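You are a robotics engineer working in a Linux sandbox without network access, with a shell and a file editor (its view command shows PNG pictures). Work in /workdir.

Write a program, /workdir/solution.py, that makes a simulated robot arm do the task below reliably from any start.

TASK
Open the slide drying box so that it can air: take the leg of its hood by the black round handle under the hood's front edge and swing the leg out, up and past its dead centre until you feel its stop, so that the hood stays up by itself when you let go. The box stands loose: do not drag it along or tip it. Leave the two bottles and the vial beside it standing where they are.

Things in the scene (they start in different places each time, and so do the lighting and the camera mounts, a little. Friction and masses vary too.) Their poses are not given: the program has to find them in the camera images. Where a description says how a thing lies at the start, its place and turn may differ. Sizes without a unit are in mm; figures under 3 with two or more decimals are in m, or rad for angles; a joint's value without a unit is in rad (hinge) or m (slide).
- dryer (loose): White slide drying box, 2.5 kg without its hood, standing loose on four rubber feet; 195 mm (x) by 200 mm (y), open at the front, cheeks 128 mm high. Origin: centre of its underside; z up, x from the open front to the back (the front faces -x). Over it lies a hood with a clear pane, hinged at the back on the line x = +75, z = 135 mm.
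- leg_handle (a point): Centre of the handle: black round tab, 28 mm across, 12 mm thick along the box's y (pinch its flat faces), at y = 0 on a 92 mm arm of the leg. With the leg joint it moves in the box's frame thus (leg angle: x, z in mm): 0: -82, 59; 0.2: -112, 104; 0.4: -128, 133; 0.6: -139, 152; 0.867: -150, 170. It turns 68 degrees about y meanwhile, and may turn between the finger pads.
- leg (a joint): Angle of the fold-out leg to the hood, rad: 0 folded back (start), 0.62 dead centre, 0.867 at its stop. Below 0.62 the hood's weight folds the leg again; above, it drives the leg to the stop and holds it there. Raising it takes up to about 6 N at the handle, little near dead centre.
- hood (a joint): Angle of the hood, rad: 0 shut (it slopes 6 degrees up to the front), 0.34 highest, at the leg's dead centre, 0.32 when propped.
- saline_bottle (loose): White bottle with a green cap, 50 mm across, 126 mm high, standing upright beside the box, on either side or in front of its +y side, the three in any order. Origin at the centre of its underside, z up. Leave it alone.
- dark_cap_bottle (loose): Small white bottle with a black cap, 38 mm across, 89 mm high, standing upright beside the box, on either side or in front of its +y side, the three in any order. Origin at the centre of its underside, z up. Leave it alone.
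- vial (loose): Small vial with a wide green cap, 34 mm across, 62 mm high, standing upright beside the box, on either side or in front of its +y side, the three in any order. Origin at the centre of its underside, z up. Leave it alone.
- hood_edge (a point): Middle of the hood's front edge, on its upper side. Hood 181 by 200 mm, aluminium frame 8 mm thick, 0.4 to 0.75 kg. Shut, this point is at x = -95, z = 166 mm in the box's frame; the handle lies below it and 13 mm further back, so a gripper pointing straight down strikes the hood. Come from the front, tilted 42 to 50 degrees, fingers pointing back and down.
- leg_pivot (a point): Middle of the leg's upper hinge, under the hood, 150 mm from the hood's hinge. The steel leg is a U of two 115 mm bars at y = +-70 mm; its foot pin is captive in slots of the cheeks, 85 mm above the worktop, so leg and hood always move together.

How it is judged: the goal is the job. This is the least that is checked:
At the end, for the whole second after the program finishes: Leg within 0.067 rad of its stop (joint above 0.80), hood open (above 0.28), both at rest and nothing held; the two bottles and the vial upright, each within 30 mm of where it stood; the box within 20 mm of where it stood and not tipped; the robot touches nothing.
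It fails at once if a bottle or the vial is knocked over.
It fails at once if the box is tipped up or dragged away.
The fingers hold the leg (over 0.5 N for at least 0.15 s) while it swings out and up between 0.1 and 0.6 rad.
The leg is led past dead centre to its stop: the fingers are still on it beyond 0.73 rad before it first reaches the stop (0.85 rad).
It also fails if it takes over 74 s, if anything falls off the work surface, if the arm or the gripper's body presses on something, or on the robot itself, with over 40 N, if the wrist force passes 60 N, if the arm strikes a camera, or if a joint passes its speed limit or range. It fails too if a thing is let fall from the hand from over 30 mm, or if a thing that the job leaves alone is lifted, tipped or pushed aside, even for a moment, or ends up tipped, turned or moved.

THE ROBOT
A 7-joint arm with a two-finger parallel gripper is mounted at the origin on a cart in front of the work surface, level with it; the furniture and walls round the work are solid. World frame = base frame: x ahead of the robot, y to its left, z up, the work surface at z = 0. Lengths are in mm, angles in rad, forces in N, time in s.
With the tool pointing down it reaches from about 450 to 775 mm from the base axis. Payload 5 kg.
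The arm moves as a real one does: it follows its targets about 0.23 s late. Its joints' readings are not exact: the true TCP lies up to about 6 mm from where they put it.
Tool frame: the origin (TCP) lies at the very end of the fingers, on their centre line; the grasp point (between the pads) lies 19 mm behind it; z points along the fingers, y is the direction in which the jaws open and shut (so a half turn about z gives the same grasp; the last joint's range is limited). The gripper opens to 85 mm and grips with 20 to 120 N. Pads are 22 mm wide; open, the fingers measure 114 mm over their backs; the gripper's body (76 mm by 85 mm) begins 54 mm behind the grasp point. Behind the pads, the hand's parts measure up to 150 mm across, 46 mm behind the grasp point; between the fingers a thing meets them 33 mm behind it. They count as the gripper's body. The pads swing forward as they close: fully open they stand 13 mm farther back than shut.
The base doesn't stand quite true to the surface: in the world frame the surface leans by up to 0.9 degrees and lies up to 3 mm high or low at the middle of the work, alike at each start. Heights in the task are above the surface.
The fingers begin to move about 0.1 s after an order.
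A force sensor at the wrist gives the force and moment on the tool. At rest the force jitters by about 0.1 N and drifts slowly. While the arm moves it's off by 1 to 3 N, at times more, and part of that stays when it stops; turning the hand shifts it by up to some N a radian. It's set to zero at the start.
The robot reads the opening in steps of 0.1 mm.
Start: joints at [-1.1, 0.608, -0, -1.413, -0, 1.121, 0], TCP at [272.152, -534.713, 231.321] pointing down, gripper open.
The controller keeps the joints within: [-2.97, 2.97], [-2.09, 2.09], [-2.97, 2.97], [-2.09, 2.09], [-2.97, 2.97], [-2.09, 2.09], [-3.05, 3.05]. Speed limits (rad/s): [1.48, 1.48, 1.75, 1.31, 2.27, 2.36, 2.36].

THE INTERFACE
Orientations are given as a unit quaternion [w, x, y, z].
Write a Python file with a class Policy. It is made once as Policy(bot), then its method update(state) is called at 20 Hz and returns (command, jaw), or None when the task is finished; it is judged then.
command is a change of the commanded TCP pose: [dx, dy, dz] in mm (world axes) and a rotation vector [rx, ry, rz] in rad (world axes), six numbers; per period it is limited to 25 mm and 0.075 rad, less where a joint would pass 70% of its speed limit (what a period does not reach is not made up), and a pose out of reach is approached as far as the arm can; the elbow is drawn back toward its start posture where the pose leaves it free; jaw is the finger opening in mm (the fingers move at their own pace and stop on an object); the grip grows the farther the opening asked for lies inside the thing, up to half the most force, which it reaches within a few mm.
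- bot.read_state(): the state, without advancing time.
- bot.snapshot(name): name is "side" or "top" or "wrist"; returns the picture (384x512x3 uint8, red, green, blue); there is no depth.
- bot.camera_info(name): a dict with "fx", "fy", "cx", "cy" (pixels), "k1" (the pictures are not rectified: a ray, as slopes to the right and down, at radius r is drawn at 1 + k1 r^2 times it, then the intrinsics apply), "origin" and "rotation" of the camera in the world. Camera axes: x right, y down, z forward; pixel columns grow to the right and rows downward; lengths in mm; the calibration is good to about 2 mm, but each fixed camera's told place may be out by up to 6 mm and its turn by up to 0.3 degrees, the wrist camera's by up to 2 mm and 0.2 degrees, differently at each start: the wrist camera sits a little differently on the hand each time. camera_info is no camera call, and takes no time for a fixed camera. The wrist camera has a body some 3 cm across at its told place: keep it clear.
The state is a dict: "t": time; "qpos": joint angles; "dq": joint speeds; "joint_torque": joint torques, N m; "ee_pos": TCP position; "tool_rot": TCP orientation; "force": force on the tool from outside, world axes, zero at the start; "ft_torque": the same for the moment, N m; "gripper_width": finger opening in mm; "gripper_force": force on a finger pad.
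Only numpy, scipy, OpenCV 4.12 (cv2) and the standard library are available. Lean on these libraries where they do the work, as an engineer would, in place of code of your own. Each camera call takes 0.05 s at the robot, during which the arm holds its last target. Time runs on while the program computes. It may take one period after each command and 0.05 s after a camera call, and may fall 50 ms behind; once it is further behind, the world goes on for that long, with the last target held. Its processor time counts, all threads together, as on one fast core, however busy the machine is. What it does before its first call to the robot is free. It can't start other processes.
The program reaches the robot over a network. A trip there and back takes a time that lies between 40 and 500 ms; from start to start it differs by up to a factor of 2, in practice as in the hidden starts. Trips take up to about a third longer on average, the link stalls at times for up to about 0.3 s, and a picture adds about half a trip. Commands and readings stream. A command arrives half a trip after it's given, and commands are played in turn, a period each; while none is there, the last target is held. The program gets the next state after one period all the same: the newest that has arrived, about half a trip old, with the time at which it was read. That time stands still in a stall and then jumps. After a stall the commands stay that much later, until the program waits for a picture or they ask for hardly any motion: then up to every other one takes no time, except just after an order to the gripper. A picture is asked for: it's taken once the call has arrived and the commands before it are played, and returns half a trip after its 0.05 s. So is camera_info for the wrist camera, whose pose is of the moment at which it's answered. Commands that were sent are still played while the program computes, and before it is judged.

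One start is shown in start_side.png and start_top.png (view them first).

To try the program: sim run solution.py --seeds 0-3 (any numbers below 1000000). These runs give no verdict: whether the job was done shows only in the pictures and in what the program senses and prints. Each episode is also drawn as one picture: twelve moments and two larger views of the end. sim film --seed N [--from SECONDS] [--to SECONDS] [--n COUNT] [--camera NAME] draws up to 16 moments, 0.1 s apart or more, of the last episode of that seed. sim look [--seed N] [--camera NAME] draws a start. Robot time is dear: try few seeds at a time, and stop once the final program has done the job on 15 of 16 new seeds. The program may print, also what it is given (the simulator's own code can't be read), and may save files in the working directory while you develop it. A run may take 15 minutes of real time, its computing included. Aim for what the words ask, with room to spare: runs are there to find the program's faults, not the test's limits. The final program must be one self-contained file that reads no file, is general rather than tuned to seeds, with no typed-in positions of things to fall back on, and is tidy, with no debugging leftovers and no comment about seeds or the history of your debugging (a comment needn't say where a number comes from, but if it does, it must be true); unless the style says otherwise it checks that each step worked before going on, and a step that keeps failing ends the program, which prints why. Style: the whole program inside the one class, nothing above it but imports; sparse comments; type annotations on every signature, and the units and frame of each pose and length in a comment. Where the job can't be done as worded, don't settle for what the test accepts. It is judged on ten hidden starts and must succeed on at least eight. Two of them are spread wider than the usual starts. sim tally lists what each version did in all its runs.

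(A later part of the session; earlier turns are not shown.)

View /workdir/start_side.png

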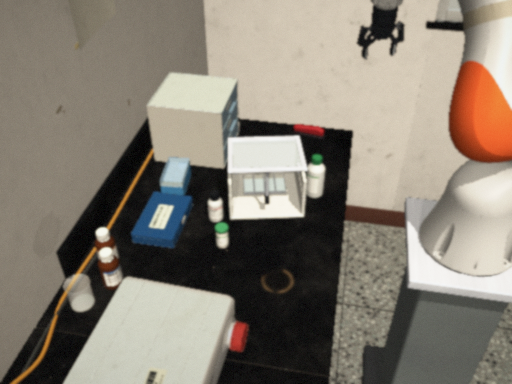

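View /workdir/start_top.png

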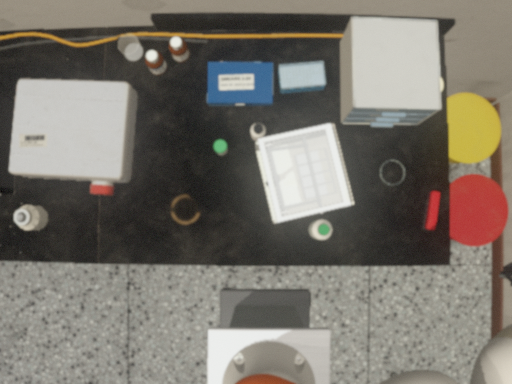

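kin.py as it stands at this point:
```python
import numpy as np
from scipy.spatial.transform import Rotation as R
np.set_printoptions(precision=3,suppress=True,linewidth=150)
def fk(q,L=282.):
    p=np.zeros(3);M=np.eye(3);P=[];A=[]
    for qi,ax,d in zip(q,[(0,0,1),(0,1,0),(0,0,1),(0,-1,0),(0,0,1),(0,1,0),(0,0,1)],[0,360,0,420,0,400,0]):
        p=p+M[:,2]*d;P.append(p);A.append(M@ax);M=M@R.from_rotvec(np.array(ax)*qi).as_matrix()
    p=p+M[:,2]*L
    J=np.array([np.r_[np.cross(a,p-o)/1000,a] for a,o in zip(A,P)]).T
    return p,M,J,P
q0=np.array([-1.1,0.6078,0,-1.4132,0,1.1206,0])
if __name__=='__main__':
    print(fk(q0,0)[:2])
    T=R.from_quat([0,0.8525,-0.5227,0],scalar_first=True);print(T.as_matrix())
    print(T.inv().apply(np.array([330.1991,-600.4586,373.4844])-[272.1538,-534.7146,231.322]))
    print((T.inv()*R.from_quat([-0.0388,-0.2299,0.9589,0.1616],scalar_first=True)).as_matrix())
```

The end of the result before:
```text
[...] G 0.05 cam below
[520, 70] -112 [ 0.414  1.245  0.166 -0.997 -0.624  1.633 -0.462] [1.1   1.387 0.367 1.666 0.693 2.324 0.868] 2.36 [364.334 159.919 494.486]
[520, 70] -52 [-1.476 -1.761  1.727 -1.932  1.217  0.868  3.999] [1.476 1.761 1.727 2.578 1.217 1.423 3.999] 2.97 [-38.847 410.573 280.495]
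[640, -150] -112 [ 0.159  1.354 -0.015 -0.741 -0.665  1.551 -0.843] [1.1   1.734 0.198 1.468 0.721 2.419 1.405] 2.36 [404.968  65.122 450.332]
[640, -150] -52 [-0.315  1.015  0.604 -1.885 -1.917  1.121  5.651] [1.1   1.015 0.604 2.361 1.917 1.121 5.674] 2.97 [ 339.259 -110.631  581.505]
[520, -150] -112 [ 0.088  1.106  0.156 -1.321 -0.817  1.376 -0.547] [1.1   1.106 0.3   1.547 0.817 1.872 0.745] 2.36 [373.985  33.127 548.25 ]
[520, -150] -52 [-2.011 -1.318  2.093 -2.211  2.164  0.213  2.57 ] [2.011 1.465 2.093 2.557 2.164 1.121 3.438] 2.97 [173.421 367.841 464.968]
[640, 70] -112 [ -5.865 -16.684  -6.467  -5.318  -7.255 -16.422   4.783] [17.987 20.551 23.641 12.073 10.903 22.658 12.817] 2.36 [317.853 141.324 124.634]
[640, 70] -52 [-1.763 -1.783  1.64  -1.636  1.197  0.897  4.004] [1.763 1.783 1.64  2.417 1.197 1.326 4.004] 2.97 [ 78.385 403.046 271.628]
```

```bash
cd /workdir; time (for s in $(seq 12 59); do sim look --seed $s --camera top; done | tail -1)
cat > dist.py <<'E'
import cv2,numpy as np
from scipy.spatial.transform import Rotation as R
cam={'fx': 551.22, 'cx': 258.976, 'cy': 190.907, 'k1': -0.177, 'origin': np.array([ 403.7273,   61.8126, 1431.0802]), 'rotation': [-0.0302,  0.7074, -0.7053,  0.0357]}
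def proj(P):
    c=R.from_quat(cam['rotation'],scalar_first=True).inv().apply(P-cam['origin']);s=c[:,:2]/c[:,2:]
    return s*(1+cam['k1']*(s**2).sum(1,keepdims=True))*cam['fx']+[cam['cx'],cam['cy']]
X,Y=np.meshgrid(np.arange(250,950,2.),np.arange(-500,500,2.))
m=proj(np.c_[X.ravel(),Y.ravel(),np.full(X.size,150)]).reshape(*X.shape,2).astype('f4')
ref=cv2.imread('d/p_top.png',0);sift=cv2.SIFT_create();k0,d0=sift.detectAndCompute(ref,None)
out=[]
for s in range(60):
    im=cv2.imread(f'pics/look_{s+8}.png');k,d=sift.detectAndCompute(cv2.cvtColor(im,6),None)
    mm=[a for a,b in cv2.BFMatcher().knnMatch(d,d0,k=2) if a.distance<.7*b.distance and k0[a.trainIdx].pt[1]<270]
    H,_=cv2.findHomography(np.float32([k[a.queryIdx].pt for a in mm]),np.float32([k0[a.trainIdx].pt for a in mm]),cv2.RANSAC,2)
    g=cv2.remap(cv2.warpPerspective(im,H,(512,384)).min(2),m,None,1)
    _,b=cv2.threshold(g,0,255,cv2.THRESH_OTSU)
    b=cv2.morphologyEx(b,cv2.MORPH_OPEN,cv2.getStructuringElement(2,(37,37)))
    rs=[cv2.minAreaRect(c) for c in cv2.findContours(b,0,1)[0]]
    rs.sort(key=lambda r:abs(r[1][0]-100)+abs(r[1][1]-100));r=rs[0]
    o=(250+2*r[0][0],-500+2*r[0][1],(r[2]+45)%90-135);out.append(o)
    print(s,np.round(o,1),[np.round(np.array(r[1])*2) for r in rs[:2]])
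np.save('poses.npy',out);print(np.min(out,0),np.max(out,0))
E
python3 dist.py
```

```text
picture: /workdir/pics/look_67.png
0 [521.5  56.3 -70.3] [array([211., 195.]), array([170., 258.])]
1 [576.  -24.1 -74.9] [array([210., 197.]), array([234., 248.])]
2 [540.  30. -90.] [array([192., 208.]), array([234., 256.])]
3 [529.8 -62.2 -72.8] [array([208., 201.]), array([258., 164.])]
4 [554.  -25.1 -82.2] [array([211., 196.]), array([228., 236.])]
5 [496.2 -71.5 -93.5] [array([195., 205.]), array([234., 228.])]
6 [502.1 -15.3 -98.1] [array([194., 210.]), array([232., 240.])]
7 [ 525.3   19.1 -101.6] [array([196., 214.]), array([228., 236.])]
8 [546.2  21.4 -71.6] [array([209., 195.]), array([228., 236.])]
9 [576.6 -55.4 -64.7] [array([207., 202.]), array([230., 238.])]
10 [531.3 -30.1 -80.1] [array([209., 195.]), array([258., 170.])]
11 [ 503.6  -62.9 -100.9] [array([195., 208.]), array([156., 258.])]
12 [548.7  94.7 -98.7] [array([197., 210.]), array([234., 228.])]
13 [507.3  91.4 -67. ] [array([213., 197.]), array([170., 258.])]
14 [545.4  51.4 -59. ] [array([210., 194.]), array([256., 170.])]
15 [503. 109. -90.] [array([198., 214.]), array([234., 226.])]
16 [ 529.2  -61.3 -104. ] [array([191., 208.]), array([234., 228.])]
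17 [569.4 -78.2 -74.7] [array([208., 202.]), array([226., 234.])]
18 [490.8  29.2 -82.1] [array([206., 195.]), array([256., 160.])]
19 [540.6  18.6 -84.2] [array([209., 193.]), array([234., 224.])]
20 [ 518.8 -118.4  -86.1] [array([208., 203.]), array([258., 174.])]
21 [501.2 -27.7 -94.1] [array([192., 207.]), array([230., 234.])]
22 [519.2 -27.4 -76.7] [array([208., 197.]), array([235., 231.])]
23 [563.   74.4 -73. ] [array([213., 195.]), array([160., 258.])]
24 [515.1 -45.6 -70.6] [array([207., 198.]), array([234., 228.])]
25 [551.9 -78.1 -86.5] [array([209., 201.]), array([158., 258.])]
26 [479.5  45.3 -56.3] [array([207., 196.]), array([254., 234.])]
27 [537.5 -12.3 -72.3] [array([205., 194.]), array([234., 228.])]
28 [546.  -32.  -88.6] [array([207., 194.]), array([228., 238.])]
29 [520.5  -1.2 -98.1] [array([193., 207.]), array([230., 252.])]
30 [540.8 -86.4 -97.3] [array([195., 210.]), array([240., 226.])]
31 [585.6 -36.2 -63.4] [array([208., 202.]), array([226., 234.])]
32 [ 532.1 -123.7  -86.7] [array([211., 202.]), array([226., 232.])]
33 [ 497.9 -114.   -88.9] [array([207., 198.]), array([228., 236.])]
34 [536.8  47.8 -82.9] [array([212., 196.]), array([228., 232.])]
35 [495.9 -67.8 -60.9] [array([206., 202.]), array([230., 236.])]
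36 [584.9  59.2 -72. ] [array([213., 195.]), array([228., 238.])]
37 [490.7  -6.1 -71.6] [array([206., 195.]), array([230., 236.])]
38 [ 537.2 -129.5  -99.5] [array([198., 210.]), array([228., 234.])]
39 [496.6 -83.2 -86.9] [array([210., 200.]), array([239., 233.])]
40 [ 516.2  -37.1 -110.2] [array([196., 215.]), array([238., 246.])]
41 [508.9  31.9 -59.5] [array([208., 195.]), array([254., 240.])]
42 [572.6  26.2 -75.1] [array([212., 193.]), array([226., 244.])]
43 [547.  -81.  -56.8] [array([208., 205.]), array([228., 244.])]
44 [546.9   3.9 -67.8] [array([207., 194.]), array([170., 258.])]
45 [539.8  87.3 -65.5] [array([208., 195.]), array([156., 258.])]
46 [ 509.5 -138.7  -74.7] [array([207., 207.]), array([226., 240.])]
47 [536.9  45.  -80.8] [array([209., 195.]), array([258., 160.])]
48 [547.7 -27.5 -82.2] [array([207., 196.]), array([228., 234.])]
49 [536.6  75.8 -67.4] [array([213., 195.]), array([226., 248.])]
50 [520.2 -14.4 -63.4] [array([208., 198.]), array([158., 258.])]
51 [509.6 -41.1 -96.7] [array([195., 207.]), array([228., 244.])]
52 [515.  44. -90.] [array([192., 206.]), array([258., 172.])]
53 [556.5 -30.  -88.5] [array([211., 194.]), array([168., 258.])]
54 [564.6  21.9 -65.4] [array([210., 197.]), array([228., 238.])]
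55 [514.2  -1.4 -93.1] [array([194., 207.]), array([234., 226.])]
56 [ 507.1 -150.5  -79.7] [array([209., 205.]), array([170., 258.])]
57 [539.3 -64.6 -82.9] [array([207., 199.]), array([228., 248.])]
58 [507.8 -51.8 -91.9] [array([197., 209.]), array([258., 168.])]
59 [515.7  76.  -94. ] [array([196., 209.]), array([230., 236.])]
[ 479.46151733 -150.52801514 -110.22486877] [585.6000061  109.         -56.30993652]

real	1m28.875s
user	0m1.240s
sys	0m0.313s
```

```bash
cd /workdir; cat > base.py <<'E'
from typing import Any, Generator, Optional

import cv2
import numpy as np
from scipy.optimize import least_squares
from scipy.spatial import ConvexHull
from scipy.spatial.transform import Rotation
import pickle

class Policy:
    PERIOD = 0.05
    def __init__(self, bot):
        self.bot = bot
        self.state = bot.read_state()
        self.jaw = 85.0
        self.sync()
        self.steps = self.run()
        self.log=[];self.pics=[]
    def update(self, state):
        self.state = state
        self.log.append(dict(state,cmd=self.pos.copy(),cq=self.rot.as_quat(),jaw=self.jaw))
        r=next(self.steps, None)
        if r is None:
            n='d/run_%d.pkl'%(self.bot.camera_info('top')['origin'][0]*100);print(n)
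            pickle.dump((self.log,self.pics,self.box_pos,self.box_rot.as_quat()),open(n,'wb'))
        return r
    def sync(self):
        self.pos = np.array(self.state["ee_pos"])
        self.rot = Rotation.from_quat(self.state["tool_rot"], scalar_first=True)
    def step(self, pos, rot):
        command = np.r_[pos - self.pos, (rot * self.rot.inv()).as_rotvec()]
        self.pos, self.rot = pos, rot
        return command, self.jaw
    def move(self,pos,rot,speed):
        p0,r0=self.pos,self.rot
        turn=(rot*r0.inv()).as_rotvec()
        T=max(np.linalg.norm(pos-p0)/speed,np.linalg.norm(turn)/0.5,0.3)
        for s in self.ramp(T):
            yield self.step(p0+s*(pos-p0),Rotation.from_rotvec(s*turn)*r0)
    def ramp(self,T):
        return (1-np.cos(np.linspace(0,np.pi,int(T/self.PERIOD)+2)[1:]))/2
    def wait(self,T):
        for _ in range(int(T/self.PERIOD)): yield self.step(self.pos,self.rot)
    def look(self,name):
        im=self.bot.snapshot(name);cam=self.bot.camera_info(name)
        self.pics.append((name,im,cam,self.bot.read_state()))
        return im,cam
    @staticmethod
    def project(cam, points):
        local = Rotation.from_quat(cam["rotation"], scalar_first=True).inv().apply(points - cam["origin"])
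        slopes = local[..., :2] / local[..., 2:]
        slopes *= 1 + cam["k1"] * np.sum(slopes**2, axis=-1, keepdims=True)
        return slopes * [cam["fx"], cam["fy"]] + [cam["cx"], cam["cy"]]
    def misfit(self,cam,solid,outline):
        sides=ConvexHull(self.project(cam,solid)).equations
        return np.max(outline@sides[:,:2].T+sides[:,2],axis=1)
    def find_box(self):
        im,cam=self.look('top')
        x,y=np.meshgrid(np.arange(250,950,2.),np.arange(-500,500,2.))
        plane=np.dstack([x,y,np.full_like(x,150)])
        px=self.project(cam,plane.reshape(-1,3)).reshape(*x.shape,2).astype('f4')
        g=cv2.remap(im.min(2),px,None,cv2.INTER_LINEAR)
        _,b=cv2.threshold(g,0,255,cv2.THRESH_OTSU)
        b=cv2.morphologyEx(b,cv2.MORPH_OPEN,cv2.getStructuringElement(2,(37,37)))
        c=min(cv2.findContours(b,0,1)[0],key=lambda c:np.abs(np.array(cv2.minAreaRect(c)[1])-100).sum())
        (u,v),_,a=cv2.minAreaRect(c)
        out=px[c[:,0,1],c[:,0,0]]
        solid=np.array([(x,y,z) for x,z in[(-97.5,5),(97.5,5),(97.5,128),(85,147),(-95,166)] for y in(-100,100)])
        f=least_squares(lambda p:self.misfit(cam,Rotation.from_euler('z',p[2]).apply(solid)+[p[0],p[1],0],out)-p[3],[250+2*u,-500+2*v,np.radians((a+45)%90-135),0],loss='cauchy',f_scale=.5,x_scale=[1,1,.01,1])
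        print(f.x,np.median(abs(f.fun)))
        self.box_pos=np.r_[f.x[:2],0];self.box_rot=Rotation.from_euler('z',f.x[2])
    def hand(self,tilt):
        return self.box_rot*Rotation.from_euler('y',180-tilt,degrees=True)
    def run(self):
        self.find_box();self.look('side')
        B=lambda *p:self.box_pos+self.box_rot.apply(p)
        goal=B(-170,0,260);rot=self.hand(15)
        p0,r0=self.pos,self.rot
        sw=np.arctan2(goal[1],goal[0])-np.arctan2(p0[1],p0[0])
        back=Rotation.from_euler('z',-sw);turn=(back*rot*r0.inv()).as_rotvec()
        for s in self.ramp(3.5):
            Z=Rotation.from_euler('z',s*sw)
            yield self.step(Z.apply(p0+s*(back.apply(goal)-p0))+[0,0,60*np.sin(np.pi*s)],Z*Rotation.from_rotvec(s*turn)*r0)
        yield from self.wait(1.2);self.look('wrist');print(self.state['ee_pos']-self.pos,self.state['qpos'])
        rot=self.hand(47)
        for d in (90,45):
            yield from self.move(B(-82,0,59)+rot.apply([0,0,19-d]),rot,80)
            yield from self.wait(1.2);self.look('wrist');print(self.state['ee_pos']-self.pos,self.state['qpos'])
            self.jaw=50.
        self.look('side')
E
sim run base.py --seeds 5; sim run base.py --seeds 35; ls d
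```

```text
seed 5: ran (15.57 s, 0.05 s of it while the program computed)
  peaks (forces smoothed over 0.04 s; joint_speed as a share of its limit): {'wrist_N': 1.14, 'joint_speed': 0.33}
  printed:
    [ 4.87840071e+02 -7.72419840e+01 -1.62029413e+00  5.84767019e-02] 0.31426369142641875
    [-0.00789565 -0.01771402 -0.01974435] [ 0.1325511   0.44614146  0.25930095 -1.63522981 -0.37433719  1.20954078
     -0.99010885]
    [-0.00873151 -0.00056111  0.00195745] [ 0.62516253  0.89845936 -0.18240265 -1.57970092 -0.58540216  1.20736633
     -0.67783927]
    [-0.00290803  0.0160711   0.01152584] [ 0.64038579  0.94630278 -0.27015057 -1.62356741 -0.55664487  1.0907343
     -0.69886448]
    d/run_38002.pkl
seed 5 drawn, picture: /workdir/pics/film_2_5.png
1 run
seed 35: ran (16.37 s)
  peaks (forces smoothed over 0.04 s; joint_speed as a share of its limit): {'wrist_N': 2.76, 'joint_speed': 0.34}
  printed:
    [493.79248325 -74.78926898  -1.05359086   0.84417747] 0.2510564775872979
    [ 0.01658781 -0.02475167  0.00939868] [-0.02851249  0.17368841  0.42980757 -2.01020918 -0.4033113   0.97934265
     -1.46534249]
    [12.1618474   6.81400661  2.86161796] [ 0.56283128  0.68158649  0.07077862 -2.08347328 -1.17225048  0.96071656
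     -0.46722639]
    [12.11335981  6.88066463  2.9095904 ] [ 0.59109432  0.75795855 -0.05634512 -2.0768433  -1.23082308  0.84116641
     -0.43064716]
    d/run_39864.pkl
seed 35 drawn, picture: /workdir/pics/film_3_35.png
1 run
p_side.png
p_top.png
p_wrist.png
run_38002.pkl
run_39864.pkl
```

```bash
cd /workdir; python3 -c "
import cv2,numpy as np,pickle
rows=[]
for n in ('38002','39864'):
    log,pics,_,_=pickle.load(open(f'd/run_{n}.pkl','rb'))
    rows.append(np.hstack([p[1][...,::-1] for p in pics[2:]]))
cv2.imwrite('m.png',np.vstack(rows))"
```

View /workdir/m.png

View /workdir/pics/film_3_35.png

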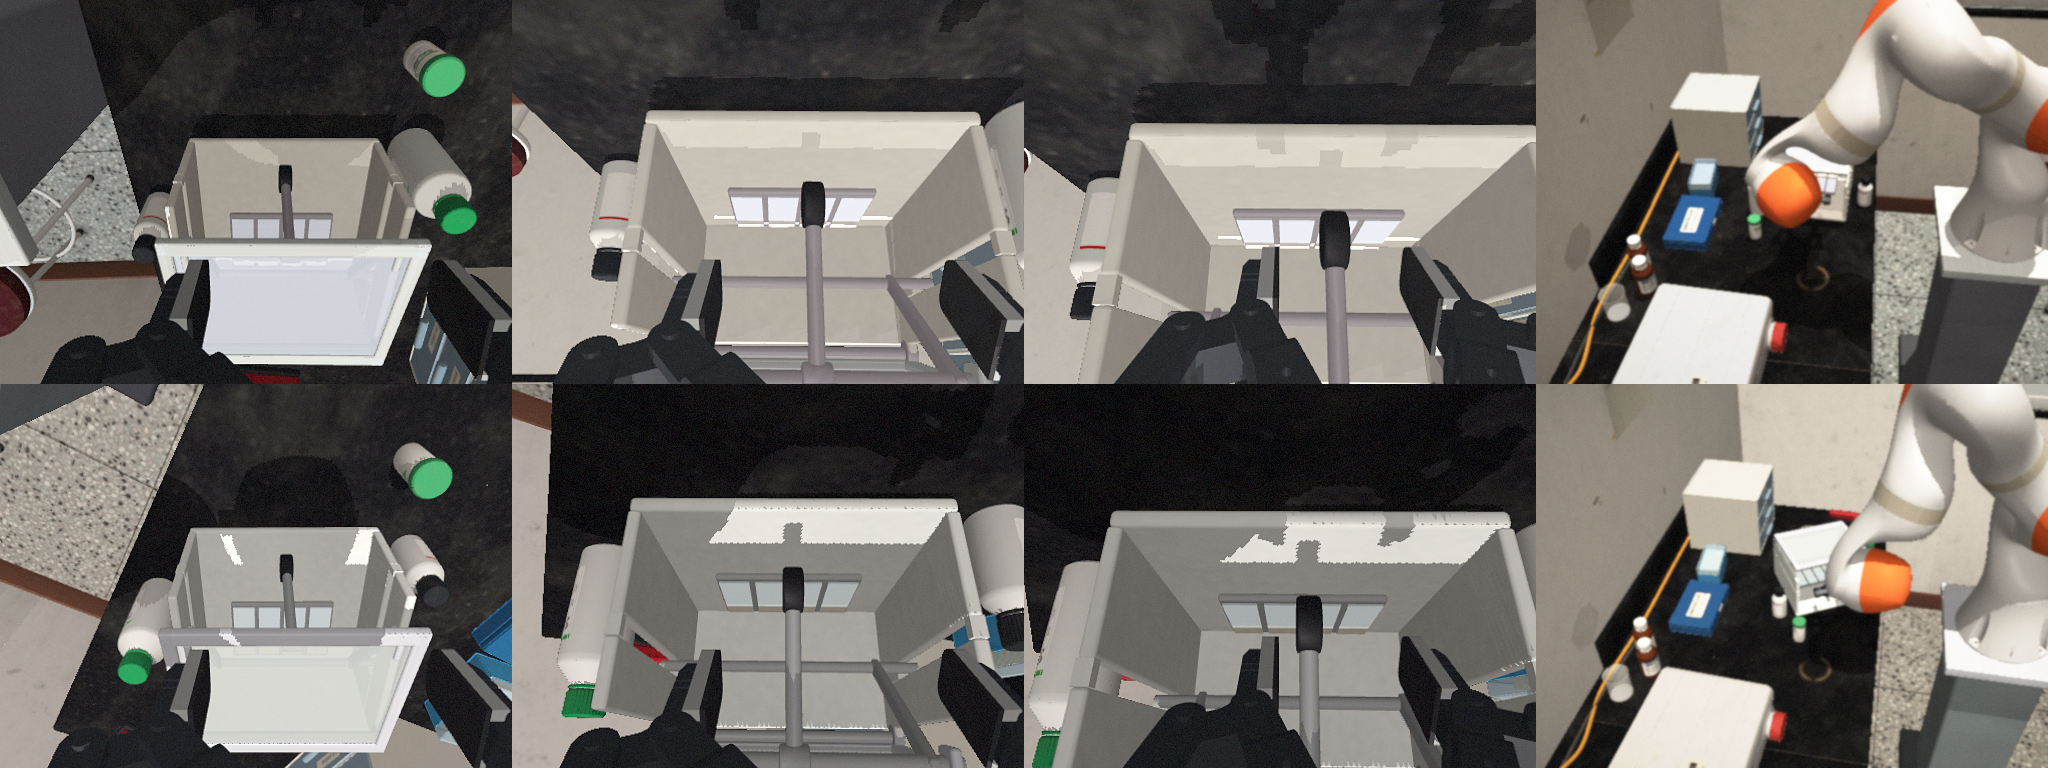

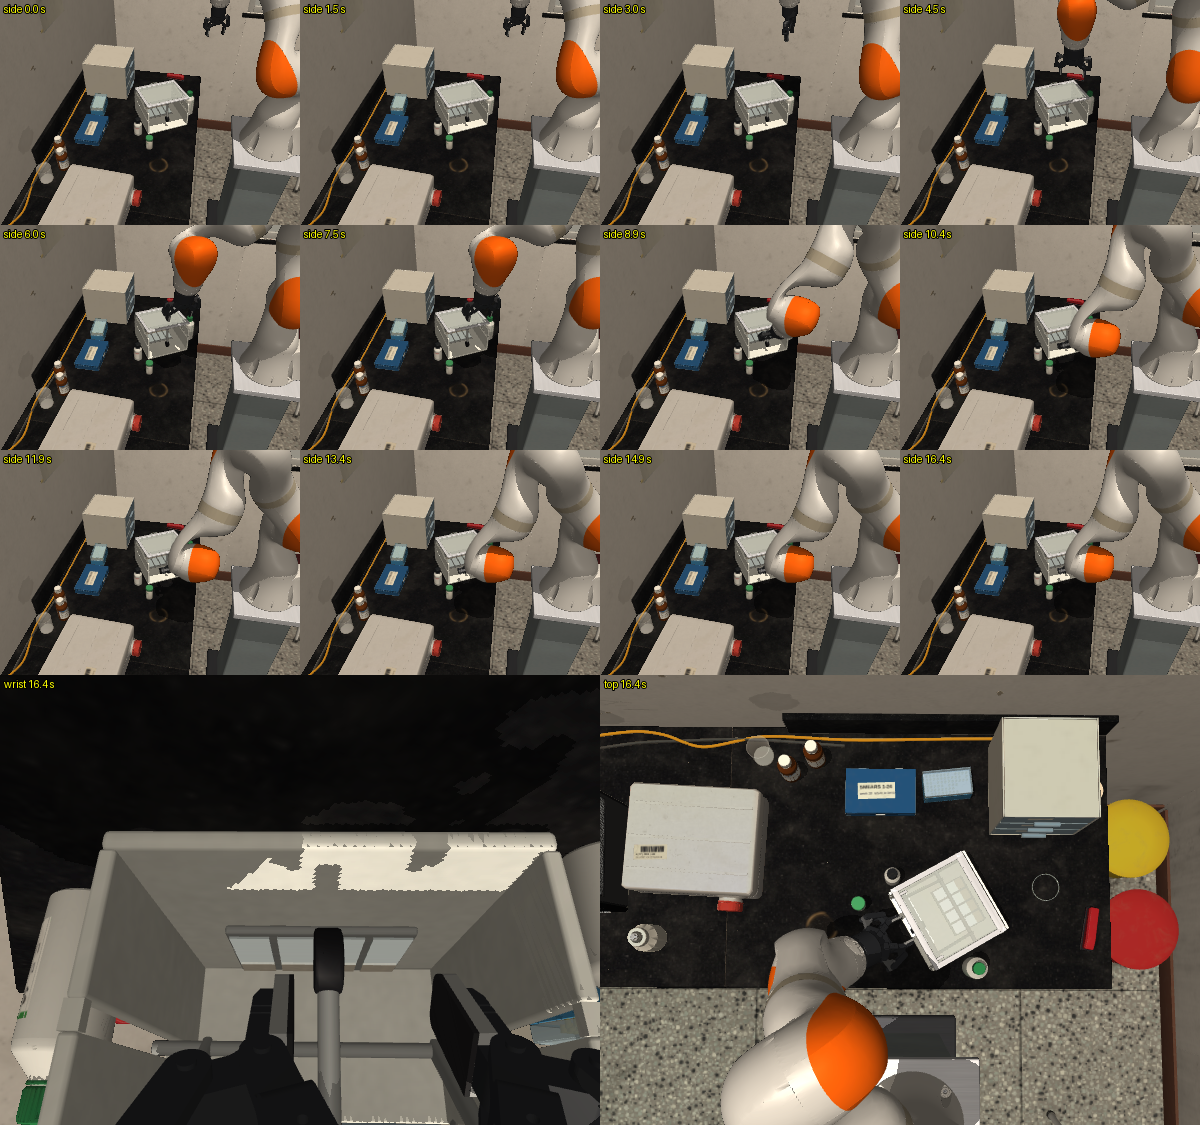

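```bash
cd /workdir; cat > an.py <<'E'
import cv2,numpy as np,pickle
from kin import *
from base import Policy as P
rows=[]
for n in ('38002','39864'):
    log,pics,bp,bq=pickle.load(open(f'd/run_{n}.pkl','rb'));B=R.from_quat(bq);h=bp+B.apply([-82,0,59])
    rays=[];row=[]
    for nm,im,cam,st in pics[2:5]:
        g=im.max(2);u=P.project(cam,h);ui=u.astype(int)
        bg=np.median(g[ui[1]-40:ui[1]+40,ui[0]-40:ui[0]+40])
        m=cv2.morphologyEx((g<.45*bg).astype('u1'),cv2.MORPH_OPEN,np.ones((5,5)))
        N,L,S,C=cv2.connectedComponentsWithStats(m);k=1+np.argmin(np.linalg.norm(C[1:]-u,axis=1))
        K=np.array([[cam['fx'],0,cam['cx']],[0,cam['fy'],cam['cy']],[0,0,1]])
        s=cv2.undistortPoints(C[k].reshape(1,1,2),K,np.array([cam['k1'],0,0,0])).ravel()
        Rc=R.from_quat(cam['rotation'],scalar_first=True)
        d=Rc.apply([*s,1]);rays.append((cam['origin'],d/np.linalg.norm(d),S[k],Rc,cam['fx']))
        T=R.from_quat(st['tool_rot'],scalar_first=True)
        print(u,C[k],S[k],bg,np.percentile(g[L==k],[10,50,90]),T.inv().apply(cam['origin']-st['ee_pos']),cam['fx'],cam['cx'],cam['cy'],cam['k1'],st['gripper_width'])
        c=C[k].astype(int);z=cv2.resize(im[c[1]-40:c[1]+40,c[0]-40:c[0]+40,::-1],None,fx=6,fy=6,interpolation=0)
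        mm=cv2.resize(m[c[1]-40:c[1]+40,c[0]-40:c[0]+40],None,fx=6,fy=6,interpolation=0)
        cv2.drawContours(z,cv2.findContours(mm,1,1)[0],-1,(0,0,255));row.append(z)
    A=[np.eye(3)-np.outer(r[1],r[1]) for r in rays];X=np.linalg.solve(sum(A),sum(a@r[0] for a,r in zip(A,rays)))
    print('box',B.inv().apply(X-bp),[B.inv().apply(a@(X-r[0])) for a,r in zip(A,rays)],[r[2][2:4]*r[3].inv().apply(X-r[0])[2]/r[4] for r in rays])
    row.append(cv2.resize(((im[224:384,200:440,::-1]/255)**.5*255).astype('u1'),None,fx=3,fy=3,interpolation=2))
    rows.append(np.hstack(row))
    for l in log[::12]:
        q=l['qpos'];J=fk(q,299.4)[2];nv=np.linalg.svd(J)[2][-1];nv*=np.sign(nv[2])
        print(round(l['t'],2),q,round(nv@(q0-q),2),l['force'],round(np.linalg.norm(l['cmd']-l['ee_pos']),2))
cv2.imwrite('m.png',np.vstack(rows))
E
python3 an.py
```

View /workdir/m.png

```text
[282.021 180.332] [284.938 174.182] [279 165  13  19 242] 169.0 [15. 28. 44.] [  84.915  -21.909 -142.16 ] 387.4221623184747 259.57271475225957 186.8318208790482 0.018507989883158528 85.02600000000001
[296.599 204.337] [300.472 203.311] [289 182  24  44 995] 184.0 [27. 42. 54.] [  84.923  -21.914 -142.16 ] 387.4221623184747 259.57271475225957 186.8318208790482 0.018507989883158528 85.02600000000001
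[305.063 238.963] [310.133 238.894] [ 295  211   31   57 1628] 178.0 [27. 41. 57.] [  84.924  -21.913 -142.162] 387.4221623184747 259.57271475225957 186.8318208790482 0.018507989883158528 49.95
box [-90.601   1.675  61.57 ] [array([ 0.104, -0.711,  0.011]), array([-0.084,  0.323, -0.121]), array([-0.02 ,  0.388,  0.11 ])] [array([12.447, 18.192]), array([13.648, 25.021]), array([14.227, 26.159])]
0.0 [-1.1    0.608  0.    -1.413  0.     1.121 -0.   ] 0.0 [0. 0. 0.] 0.0
1.68 [-1.098  0.607  0.001 -1.413 -0.001  1.122 -0.002] 0.0 [ 0.094 -0.028 -0.295] 53.52
2.26 [-1.027  0.587  0.044 -1.405 -0.041  1.167 -0.067] 0.01 [ 0.005 -0.311 -0.098] 141.94
2.83 [-0.87   0.549  0.128 -1.391 -0.117  1.253 -0.213] 0.03 [ 0.215 -1.793  0.3  ] 208.58
3.47 [-0.586  0.501  0.256 -1.41  -0.232  1.338 -0.472] 0.1 [-2.233 -1.04  -0.426] 190.33
4.03 [-0.311  0.475  0.345 -1.491 -0.33   1.326 -0.701] 0.21 [ 2.354 -1.256  1.221] 145.32
4.69 [-0.047  0.462  0.377 -1.598 -0.404  1.256 -0.889] 0.38 [ 0.496  0.619 -0.58 ] 44.55
5.3 [ 0.084  0.452  0.321 -1.634 -0.401  1.219 -0.967] 0.52 [ 0.612 -0.606 -0.333] 1.06
6.85 [ 0.19   0.441  0.182 -1.635 -0.341  1.2   -1.017] 0.72 [ 0.952 -0.795 -0.245] 0.97
7.42 [ 0.207  0.445  0.165 -1.637 -0.344  1.198 -1.013] 0.74 [ 0.225 -1.244  0.548] 40.01
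8.0 [ 0.321  0.527  0.081 -1.647 -0.435  1.187 -0.917] 0.78 [ 1.119 -0.197 -0.291] 74.33
8.64 [ 0.496  0.734 -0.051 -1.626 -0.574  1.199 -0.741] 0.78 [ 0.81   0.638 -0.013] 44.27
9.25 [ 0.595  0.885 -0.141 -1.583 -0.609  1.217 -0.664] 0.79 [ 0.329 -0.185  0.044] 2.64
9.84 [ 0.623  0.898 -0.18  -1.58  -0.587  1.208 -0.677] 0.84 [ 0.167 -0.199  0.282] 0.01
11.33 [ 0.648  0.902 -0.215 -1.58  -0.561  1.196 -0.695] 0.89 [ 0.67  -0.401  0.324] 43.93
11.96 [ 0.631  0.939 -0.25  -1.619 -0.569  1.108 -0.69 ] 0.9 [ 0.144 -0.458 -0.373] 5.05
12.57 [ 0.64   0.946 -0.27  -1.624 -0.557  1.091 -0.699] 0.92 [ 0.032 -0.165 -0.054] 0.02
[282.019 180.353] [285.916 179.772] [280 171  13  19 237] 174.0 [19. 29. 37.] [  84.92   -21.911 -142.161] 387.4221623184747 259.57271475225957 186.8318208790482 0.018507989883158528 85.02600000000001
[274.317 199.87 ] [281.451 202.925] [271 183  21  43 787] 138.0 [20. 37. 53.] [  84.921  -21.912 -142.163] 387.4221623184747 259.57271475225957 186.8318208790482 0.018507989883158528 85.02600000000001
[276.643 233.135] [285.457 236.927] [ 272  212   27   55 1234] 131.0 [19. 34. 51.] [  84.921  -21.91  -142.163] 387.4221623184747 259.57271475225957 186.8318208790482 0.018507989883158528 49.95
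box [-84.429   3.912  61.729] [array([0.004, 0.357, 0.032]), array([-0.049, -0.181, -0.145]), array([ 0.044, -0.176,  0.114])] [array([12.559, 18.355]), array([12.309, 25.205]), array([12.862, 26.201])]
0.0 [-1.1    0.608 -0.    -1.413  0.     1.121 -0.   ] 0.0 [0. 0. 0.] 0.0
1.64 [-1.1    0.608  0.    -1.413 -0.     1.121 -0.   ] 0.0 [0.081 0.034 0.049] 55.64
2.33 [-1.039  0.575  0.044 -1.43  -0.045  1.149 -0.089] 0.01 [ 0.394 -1.528  0.562] 148.14
2.9 [-0.875  0.491  0.153 -1.481 -0.145  1.209 -0.327] 0.04 [ 0.357  0.427 -0.54 ] 195.87
3.52 [-0.625  0.372  0.309 -1.603 -0.265  1.235 -0.708] 0.13 [0.056 0.591 1.26 ] 172.9
4.02 [-0.466  0.304  0.394 -1.715 -0.324  1.195 -0.949] 0.22 [ 3.268  1.529 -0.037] 174.97
4.63 [-0.245  0.223  0.485 -1.898 -0.39   1.076 -1.268] 0.36 [-0.959  0.225  0.395] 74.07
5.32 [-0.089  0.18   0.488 -2.005 -0.415  0.988 -1.444] 0.48 [-0.395  0.547 -0.196] 3.58
6.98 [-0.025  0.173  0.426 -2.01  -0.402  0.979 -1.466] 0.57 [-0.177  0.403  0.114] 0.97
7.58 [-0.02   0.174  0.422 -2.011 -0.405  0.978 -1.464] 0.57 [0.007 0.038 0.253] 42.28
8.21 [ 0.136  0.246  0.335 -2.072 -0.613  0.915 -1.226] 0.67 [-0.357  0.987  0.724] 76.86
8.78 [ 0.348  0.457  0.23  -2.093 -0.964  0.926 -0.795] 0.65 [-0.311  0.754  1.648] 58.96
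9.42 [ 0.52   0.662  0.114 -2.086 -1.171  0.972 -0.486] 0.63 [-1.062  0.814 -0.128] 15.74
10.01 [ 0.563  0.682  0.071 -2.083 -1.172  0.961 -0.467] 0.67 [-0.226  0.373 -0.459] 14.22
11.67 [ 0.563  0.682  0.07  -2.083 -1.172  0.96  -0.467] 0.67 [-0.161  0.43  -0.134] 48.21
12.2 [ 0.568  0.729  0.006 -2.08  -1.217  0.894 -0.44 ] 0.7 [-0.298 -0.203 -0.592] 23.31
12.81 [ 0.591  0.758 -0.056 -2.077 -1.231  0.841 -0.431] 0.74 [-0.296  0.864  0.173] 14.23
```

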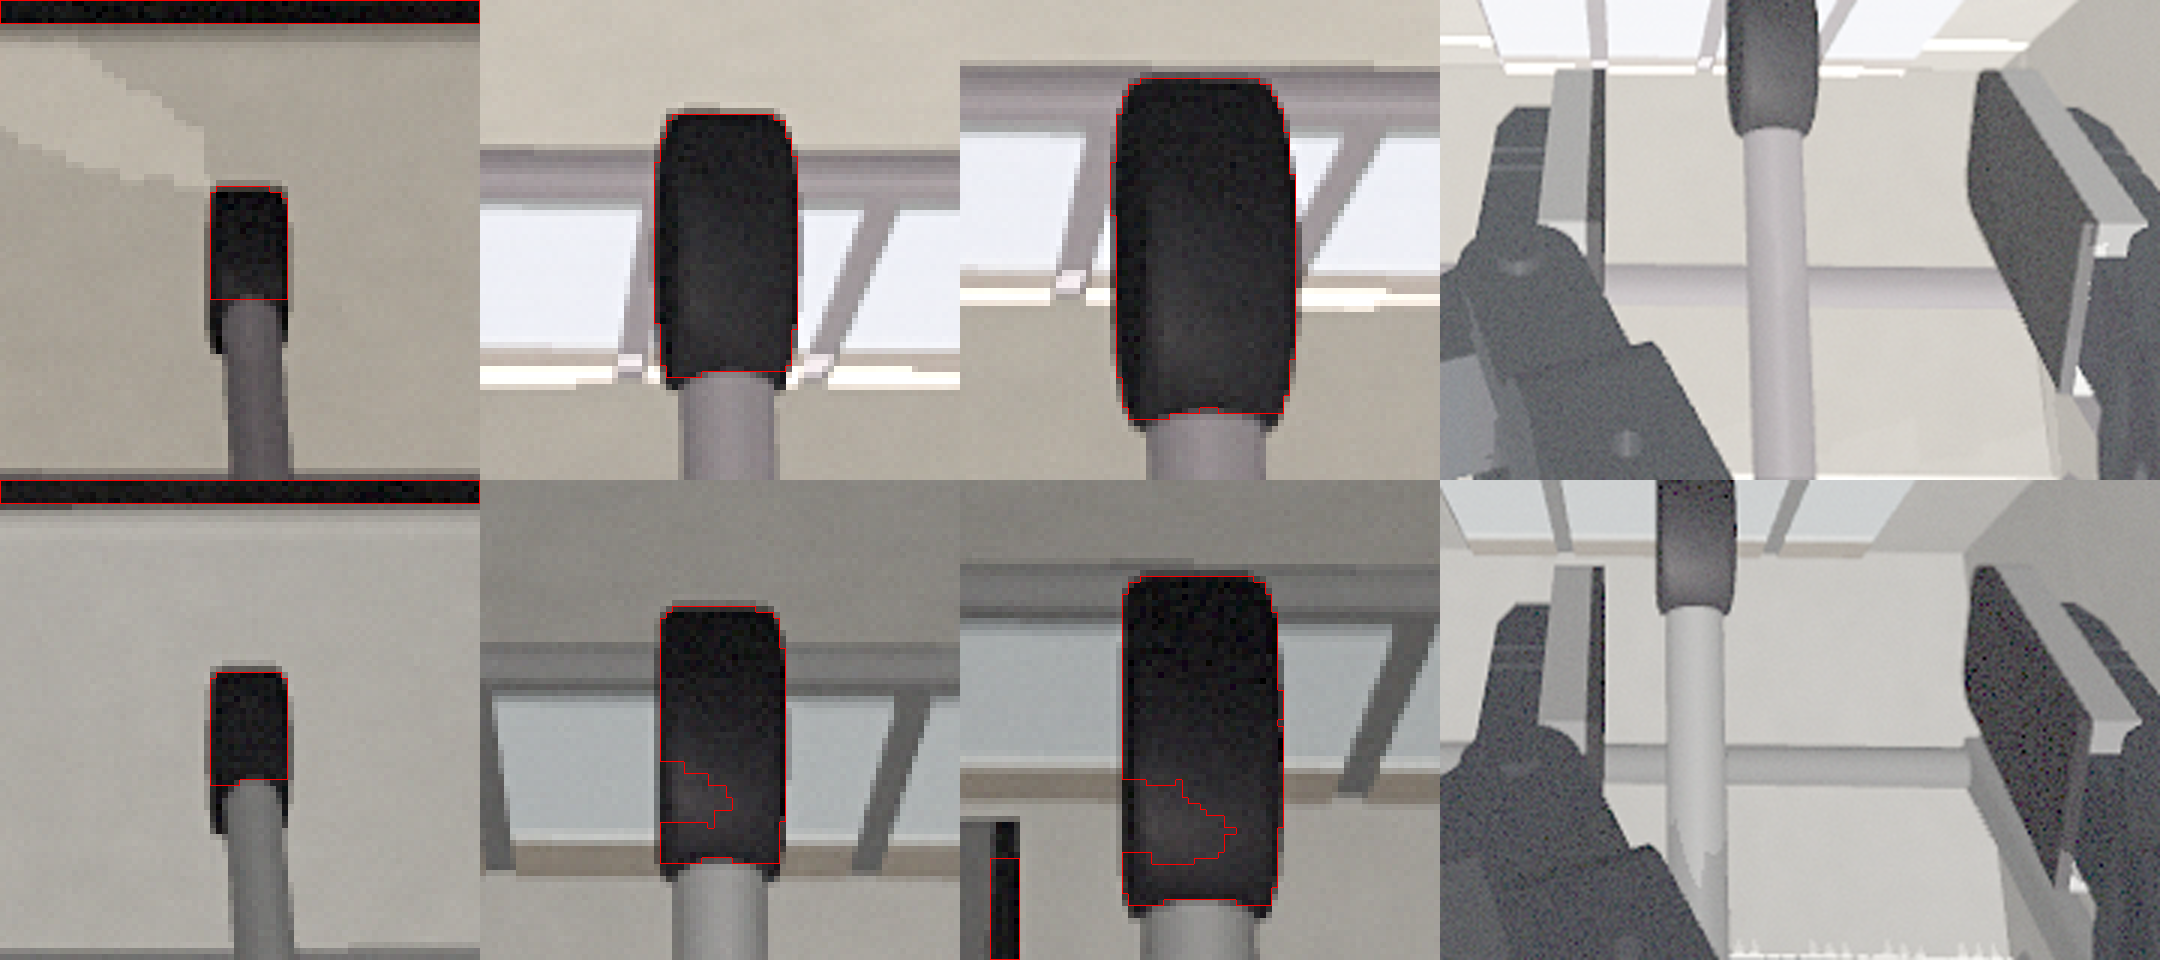

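```bash
cd /workdir; cat > reach2.py <<'E'
from kin import *
from scipy.optimize import least_squares
from scipy.interpolate import CubicSpline
def link(phi):
    z=85+115*np.cos(.963-phi);a=np.arcsin((z-135)/150)
    return np.c_[75-150*np.cos(a)-92*np.sin(phi+.085),0*phi,z-92*np.cos(phi+.085)],phi-(a-.1047)
ph=np.linspace(0,1.25,200);H,leg=link(ph)
for l in (0,.2,.4,.6,.73,.8,.85,.867):print(l,np.interp(l,leg,ph),[np.interp(l,leg,H[:,i]).round(1) for i in (0,2)])
H,_=link(np.linspace(0,1.19,12))
def hand(t,s):return R.from_euler('YX',np.c_[180-t,s+0*t],degrees=True)
def dist(p,t0,t1,s):
    B=R.from_euler('z',p[2],degrees=True);T=hand(np.linspace(t0,t1,12),s)
    W=np.vstack([H+T.apply([0,0,-280]),H[0]+T[0].apply([0,0,-330]),H[-1]+T[-1].apply([0,0,-330])])
    return np.linalg.norm(B.apply(W)+[p[0],p[1],-360],axis=1)
for i,p in enumerate(np.load('poses.npy')):
    d=dist(p,46,46,0)
    if d.min()<430 or d.max()>720:
        a=next((s,t) for s in range(0,25) for t in (46,42,50) for sg in(1,-1) if dist(p,t,t,s*sg).min()>422)
        b=next((s,t,e) for s in range(0,25) for e in (0,10,-10,20,-20,30) for t in (46,42,50) for sg in(1,-1) if dist(p,t,t+e,s*sg).min()>422)
        print(i,p,d.min().round(),d.max().round(),a,b)
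F=np.diag([-1.,-1,1])
def ik(p,T):
    def f(q):
        pc,M,_,_=fk(q,299.4);return np.r_[pc-p,300*(T*R.from_matrix(M@F).inv()).as_rotvec(),q[2]]
    r=least_squares(f,[.5,.9,0,-1.5,-.6,1.2,-.7]);return r.x,r.cost.round(1)
for p in ([600,120,-118],[585,110,-110],[550,95,-100],[500,120,-118],[600,-150,-118],[470,-150,-50],[470,120,-50],[600,120,-50]):
    B=R.from_euler('z',p[2],degrees=True);print(p)
    for P_,t,back in (([-170,0,260],15,19),([-130,0,260],5,19),(H[0],46,50),(H[0],46,0),(H[-1],46,0),(H[-1],46,50),(H[-1],26,50)):
        T=B*hand(np.array([t]),0)[0];print('  ',*ik(B.apply(P_)+[p[0],p[1],0]+T.apply([0,0,19-back]),T))
E
python3 reach2.py
```

```text
0 0.0 [np.float64(-82.0), np.float64(59.0)]
0.2 0.42729533198504377 [np.float64(-111.9), np.float64(103.7)]
0.4 0.7182906605987729 [np.float64(-128.0), np.float64(132.7)]
0.6 0.9433209874912333 [np.float64(-139.0), np.float64(152.5)]
0.73 1.068740174837383 [np.float64(-144.6), np.float64(162.1)]
0.8 1.1314761771921977 [np.float64(-147.2), np.float64(166.5)]
0.85 1.1745992694914889 [np.float64(-149.0), np.float64(169.3)]
0.867 1.1889681250631206 [np.float64(-149.5), np.float64(170.2)]
7 [ 525.336   19.136 -101.592] 662.0 724.0 (0, 46) (0, 46, 0)
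12 [548.653  94.746 -98.746] 709.0 774.0 (0, 46) (0, 46, 0)
35 [495.906 -67.83  -60.945] 403.0 415.0 (4, 46) (2, 50, 20)
40 [ 516.232  -37.085 -110.225] 664.0 728.0 (0, 46) (0, 46, 0)
43 [547.018 -81.027 -56.821] 414.0 435.0 (2, 46) (0, 50, 20)
[600, 120, -118]
   [ 0.442  1.223 -0.    -0.233 -0.164  1.893 -0.676] 0.0
   [ 0.366  0.89  -0.    -0.846 -0.058  1.471 -0.709] 0.0
   [ 0.497  1.645 -0.014  0.    -0.48   2.092 -0.717] 336.7
   [ 0.469  1.697 -0.002 -0.    -0.495  2.076 -0.717] 19.7
   [ 0.522  1.548 -0.013  0.    -0.499  2.15  -0.749] 997.8
   [ 0.548  1.501 -0.134 -0.    -0.379  2.151 -0.749] 2412.3
   [ 0.477  1.438 -0.007 -0.    -0.281  2.039 -0.697] 82.4
[585, 110, -110]
   [ 0.473  1.002  0.    -0.661 -0.178  1.67  -0.75 ] 0.0
   [ 0.382  0.795 -0.    -1.018 -0.066  1.387 -0.825] 0.0
   [ 0.534  1.504 -0.    -0.317 -0.513  1.945 -0.722] 0.0
   [ 0.504  1.426 -0.    -0.576 -0.504  1.775 -0.656] 0.0
   [ 0.56   1.562  0.003 -0.    -0.573  2.164 -0.849] 37.5
   [ 0.591  1.513 -0.013 -0.    -0.558  2.173 -0.849] 502.5
   [ 0.513  1.191 -0.    -0.501 -0.297  1.794 -0.724] 0.0
[550, 95, -100]
   [ 0.519  0.787  0.    -1.055 -0.201  1.471 -0.84 ] 0.0
   [ 0.407  0.646  0.    -1.275 -0.076  1.269 -0.965] 0.0
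   [ 0.595  1.22  -0.    -0.921 -0.544  1.617 -0.65 ] 0.0
   [ 0.558  1.221  0.    -1.026 -0.565  1.512 -0.62 ] 0.0
   [ 0.625  1.169  0.    -0.811 -0.537  1.769 -0.71 ] 0.0
   [ 0.657  1.217 -0.    -0.622 -0.539  1.906 -0.758] 0.0
   [ 0.57   0.94  -0.    -0.989 -0.329  1.533 -0.761] 0.0
[500, 120, -118]
   [ 0.502  0.842  0.    -0.956 -0.142  1.563 -0.563] 0.0
   [ 0.423  0.646 -0.    -1.275 -0.056  1.29  -0.642] 0.0
   [ 0.554  1.314  0.    -0.718 -0.383  1.821 -0.484] 0.0
   [ 0.529  1.284  0.    -0.884 -0.39   1.687 -0.452] 0.0
   [ 0.574  1.309 -0.    -0.525 -0.397  2.012 -0.546] 0.0
   [ 0.596  1.521 -0.005 -0.    -0.464  2.298 -0.679] 6.5
   [ 0.537  1.023 -0.    -0.83  -0.231  1.681 -0.525] 0.0
[600, -150, -118]
   [ 0.095  0.891 -0.    -0.869 -0.218  1.53  -0.962] 0.0
   [-0.018  0.756  0.    -1.087 -0.08   1.339 -1.08 ] 0.0
   [ 0.175  1.305  0.    -0.737 -0.605  1.65  -0.781] 0.0
   [ 0.136  1.301 -0.    -0.847 -0.623  1.545 -0.748] 0.0
   [ 0.206  1.264 -0.    -0.615 -0.603  1.8   -0.85 ] 0.0
   [ 0.241  1.341 -0.    -0.37  -0.618  1.958 -0.923] 0.0
   [ 0.148  1.035  0.    -0.808 -0.36   1.58  -0.886] 0.0
[470, -150, -50]
   [ 0.127 -0.032 -0.    -2.217 -0.298  0.835 -1.955] 0.0
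   [-0.082  0.088 -0.    -2.065 -0.077  0.928 -2.306] 0.0
   [ 0.344  0.674  0.    -2.42  -1.881  0.788 -0.062] 0.0
   [ 0.23   0.796  0.    -2.357 -2.049  0.808  0.015] 0.0
   [ 0.454  0.388  0.    -2.468 -1.529  0.773 -0.402] 0.0
   [ 0.586  0.254 -0.    -2.477 -1.294  0.838 -0.563] 0.0
   [ 0.263  0.093  0.    -2.368 -0.756  0.618 -1.393] 0.0
[470, 120, -50]
   [ 0.783  0.249  0.    -1.898 -0.304  1.038 -1.325] 0.0
   [ 0.575  0.24   0.    -1.882 -0.102  1.011 -1.64 ] 0.0
   [ 0.943  0.783  0.    -1.962 -1.019  0.96  -0.474] 0.0
   [ 0.865  0.861  0.    -1.964 -1.135  0.899 -0.404] 0.0
   [ 1.01   0.619  0.    -1.953 -0.885  1.086 -0.618] 0.0
   [ 1.083  0.565  0.    -1.912 -0.805  1.181 -0.666] 0.0
   [ 0.888  0.392  0.    -1.957 -0.553  0.962 -1.02 ] 0.0
[600, 120, -50]
   [ 0.612  0.457  0.    -1.602 -0.297  1.078 -1.516] 0.0
   [ 0.447  0.48  -0.    -1.541 -0.095  1.1   -1.78 ] 0.0
   [ 0.746  0.882 -0.    -1.698 -1.063  0.965 -0.704] 0.0
   [ 0.679  0.953 -0.    -1.681 -1.145  0.91  -0.663] 0.0
   [ 0.805  0.737 -0.    -1.705 -0.955  1.068 -0.82 ] 0.0
   [ 0.871  0.683  0.    -1.684 -0.89   1.148 -0.856] 0.0
   [ 0.699  0.561  0.    -1.681 -0.557  0.979 -1.235] 0.0
```

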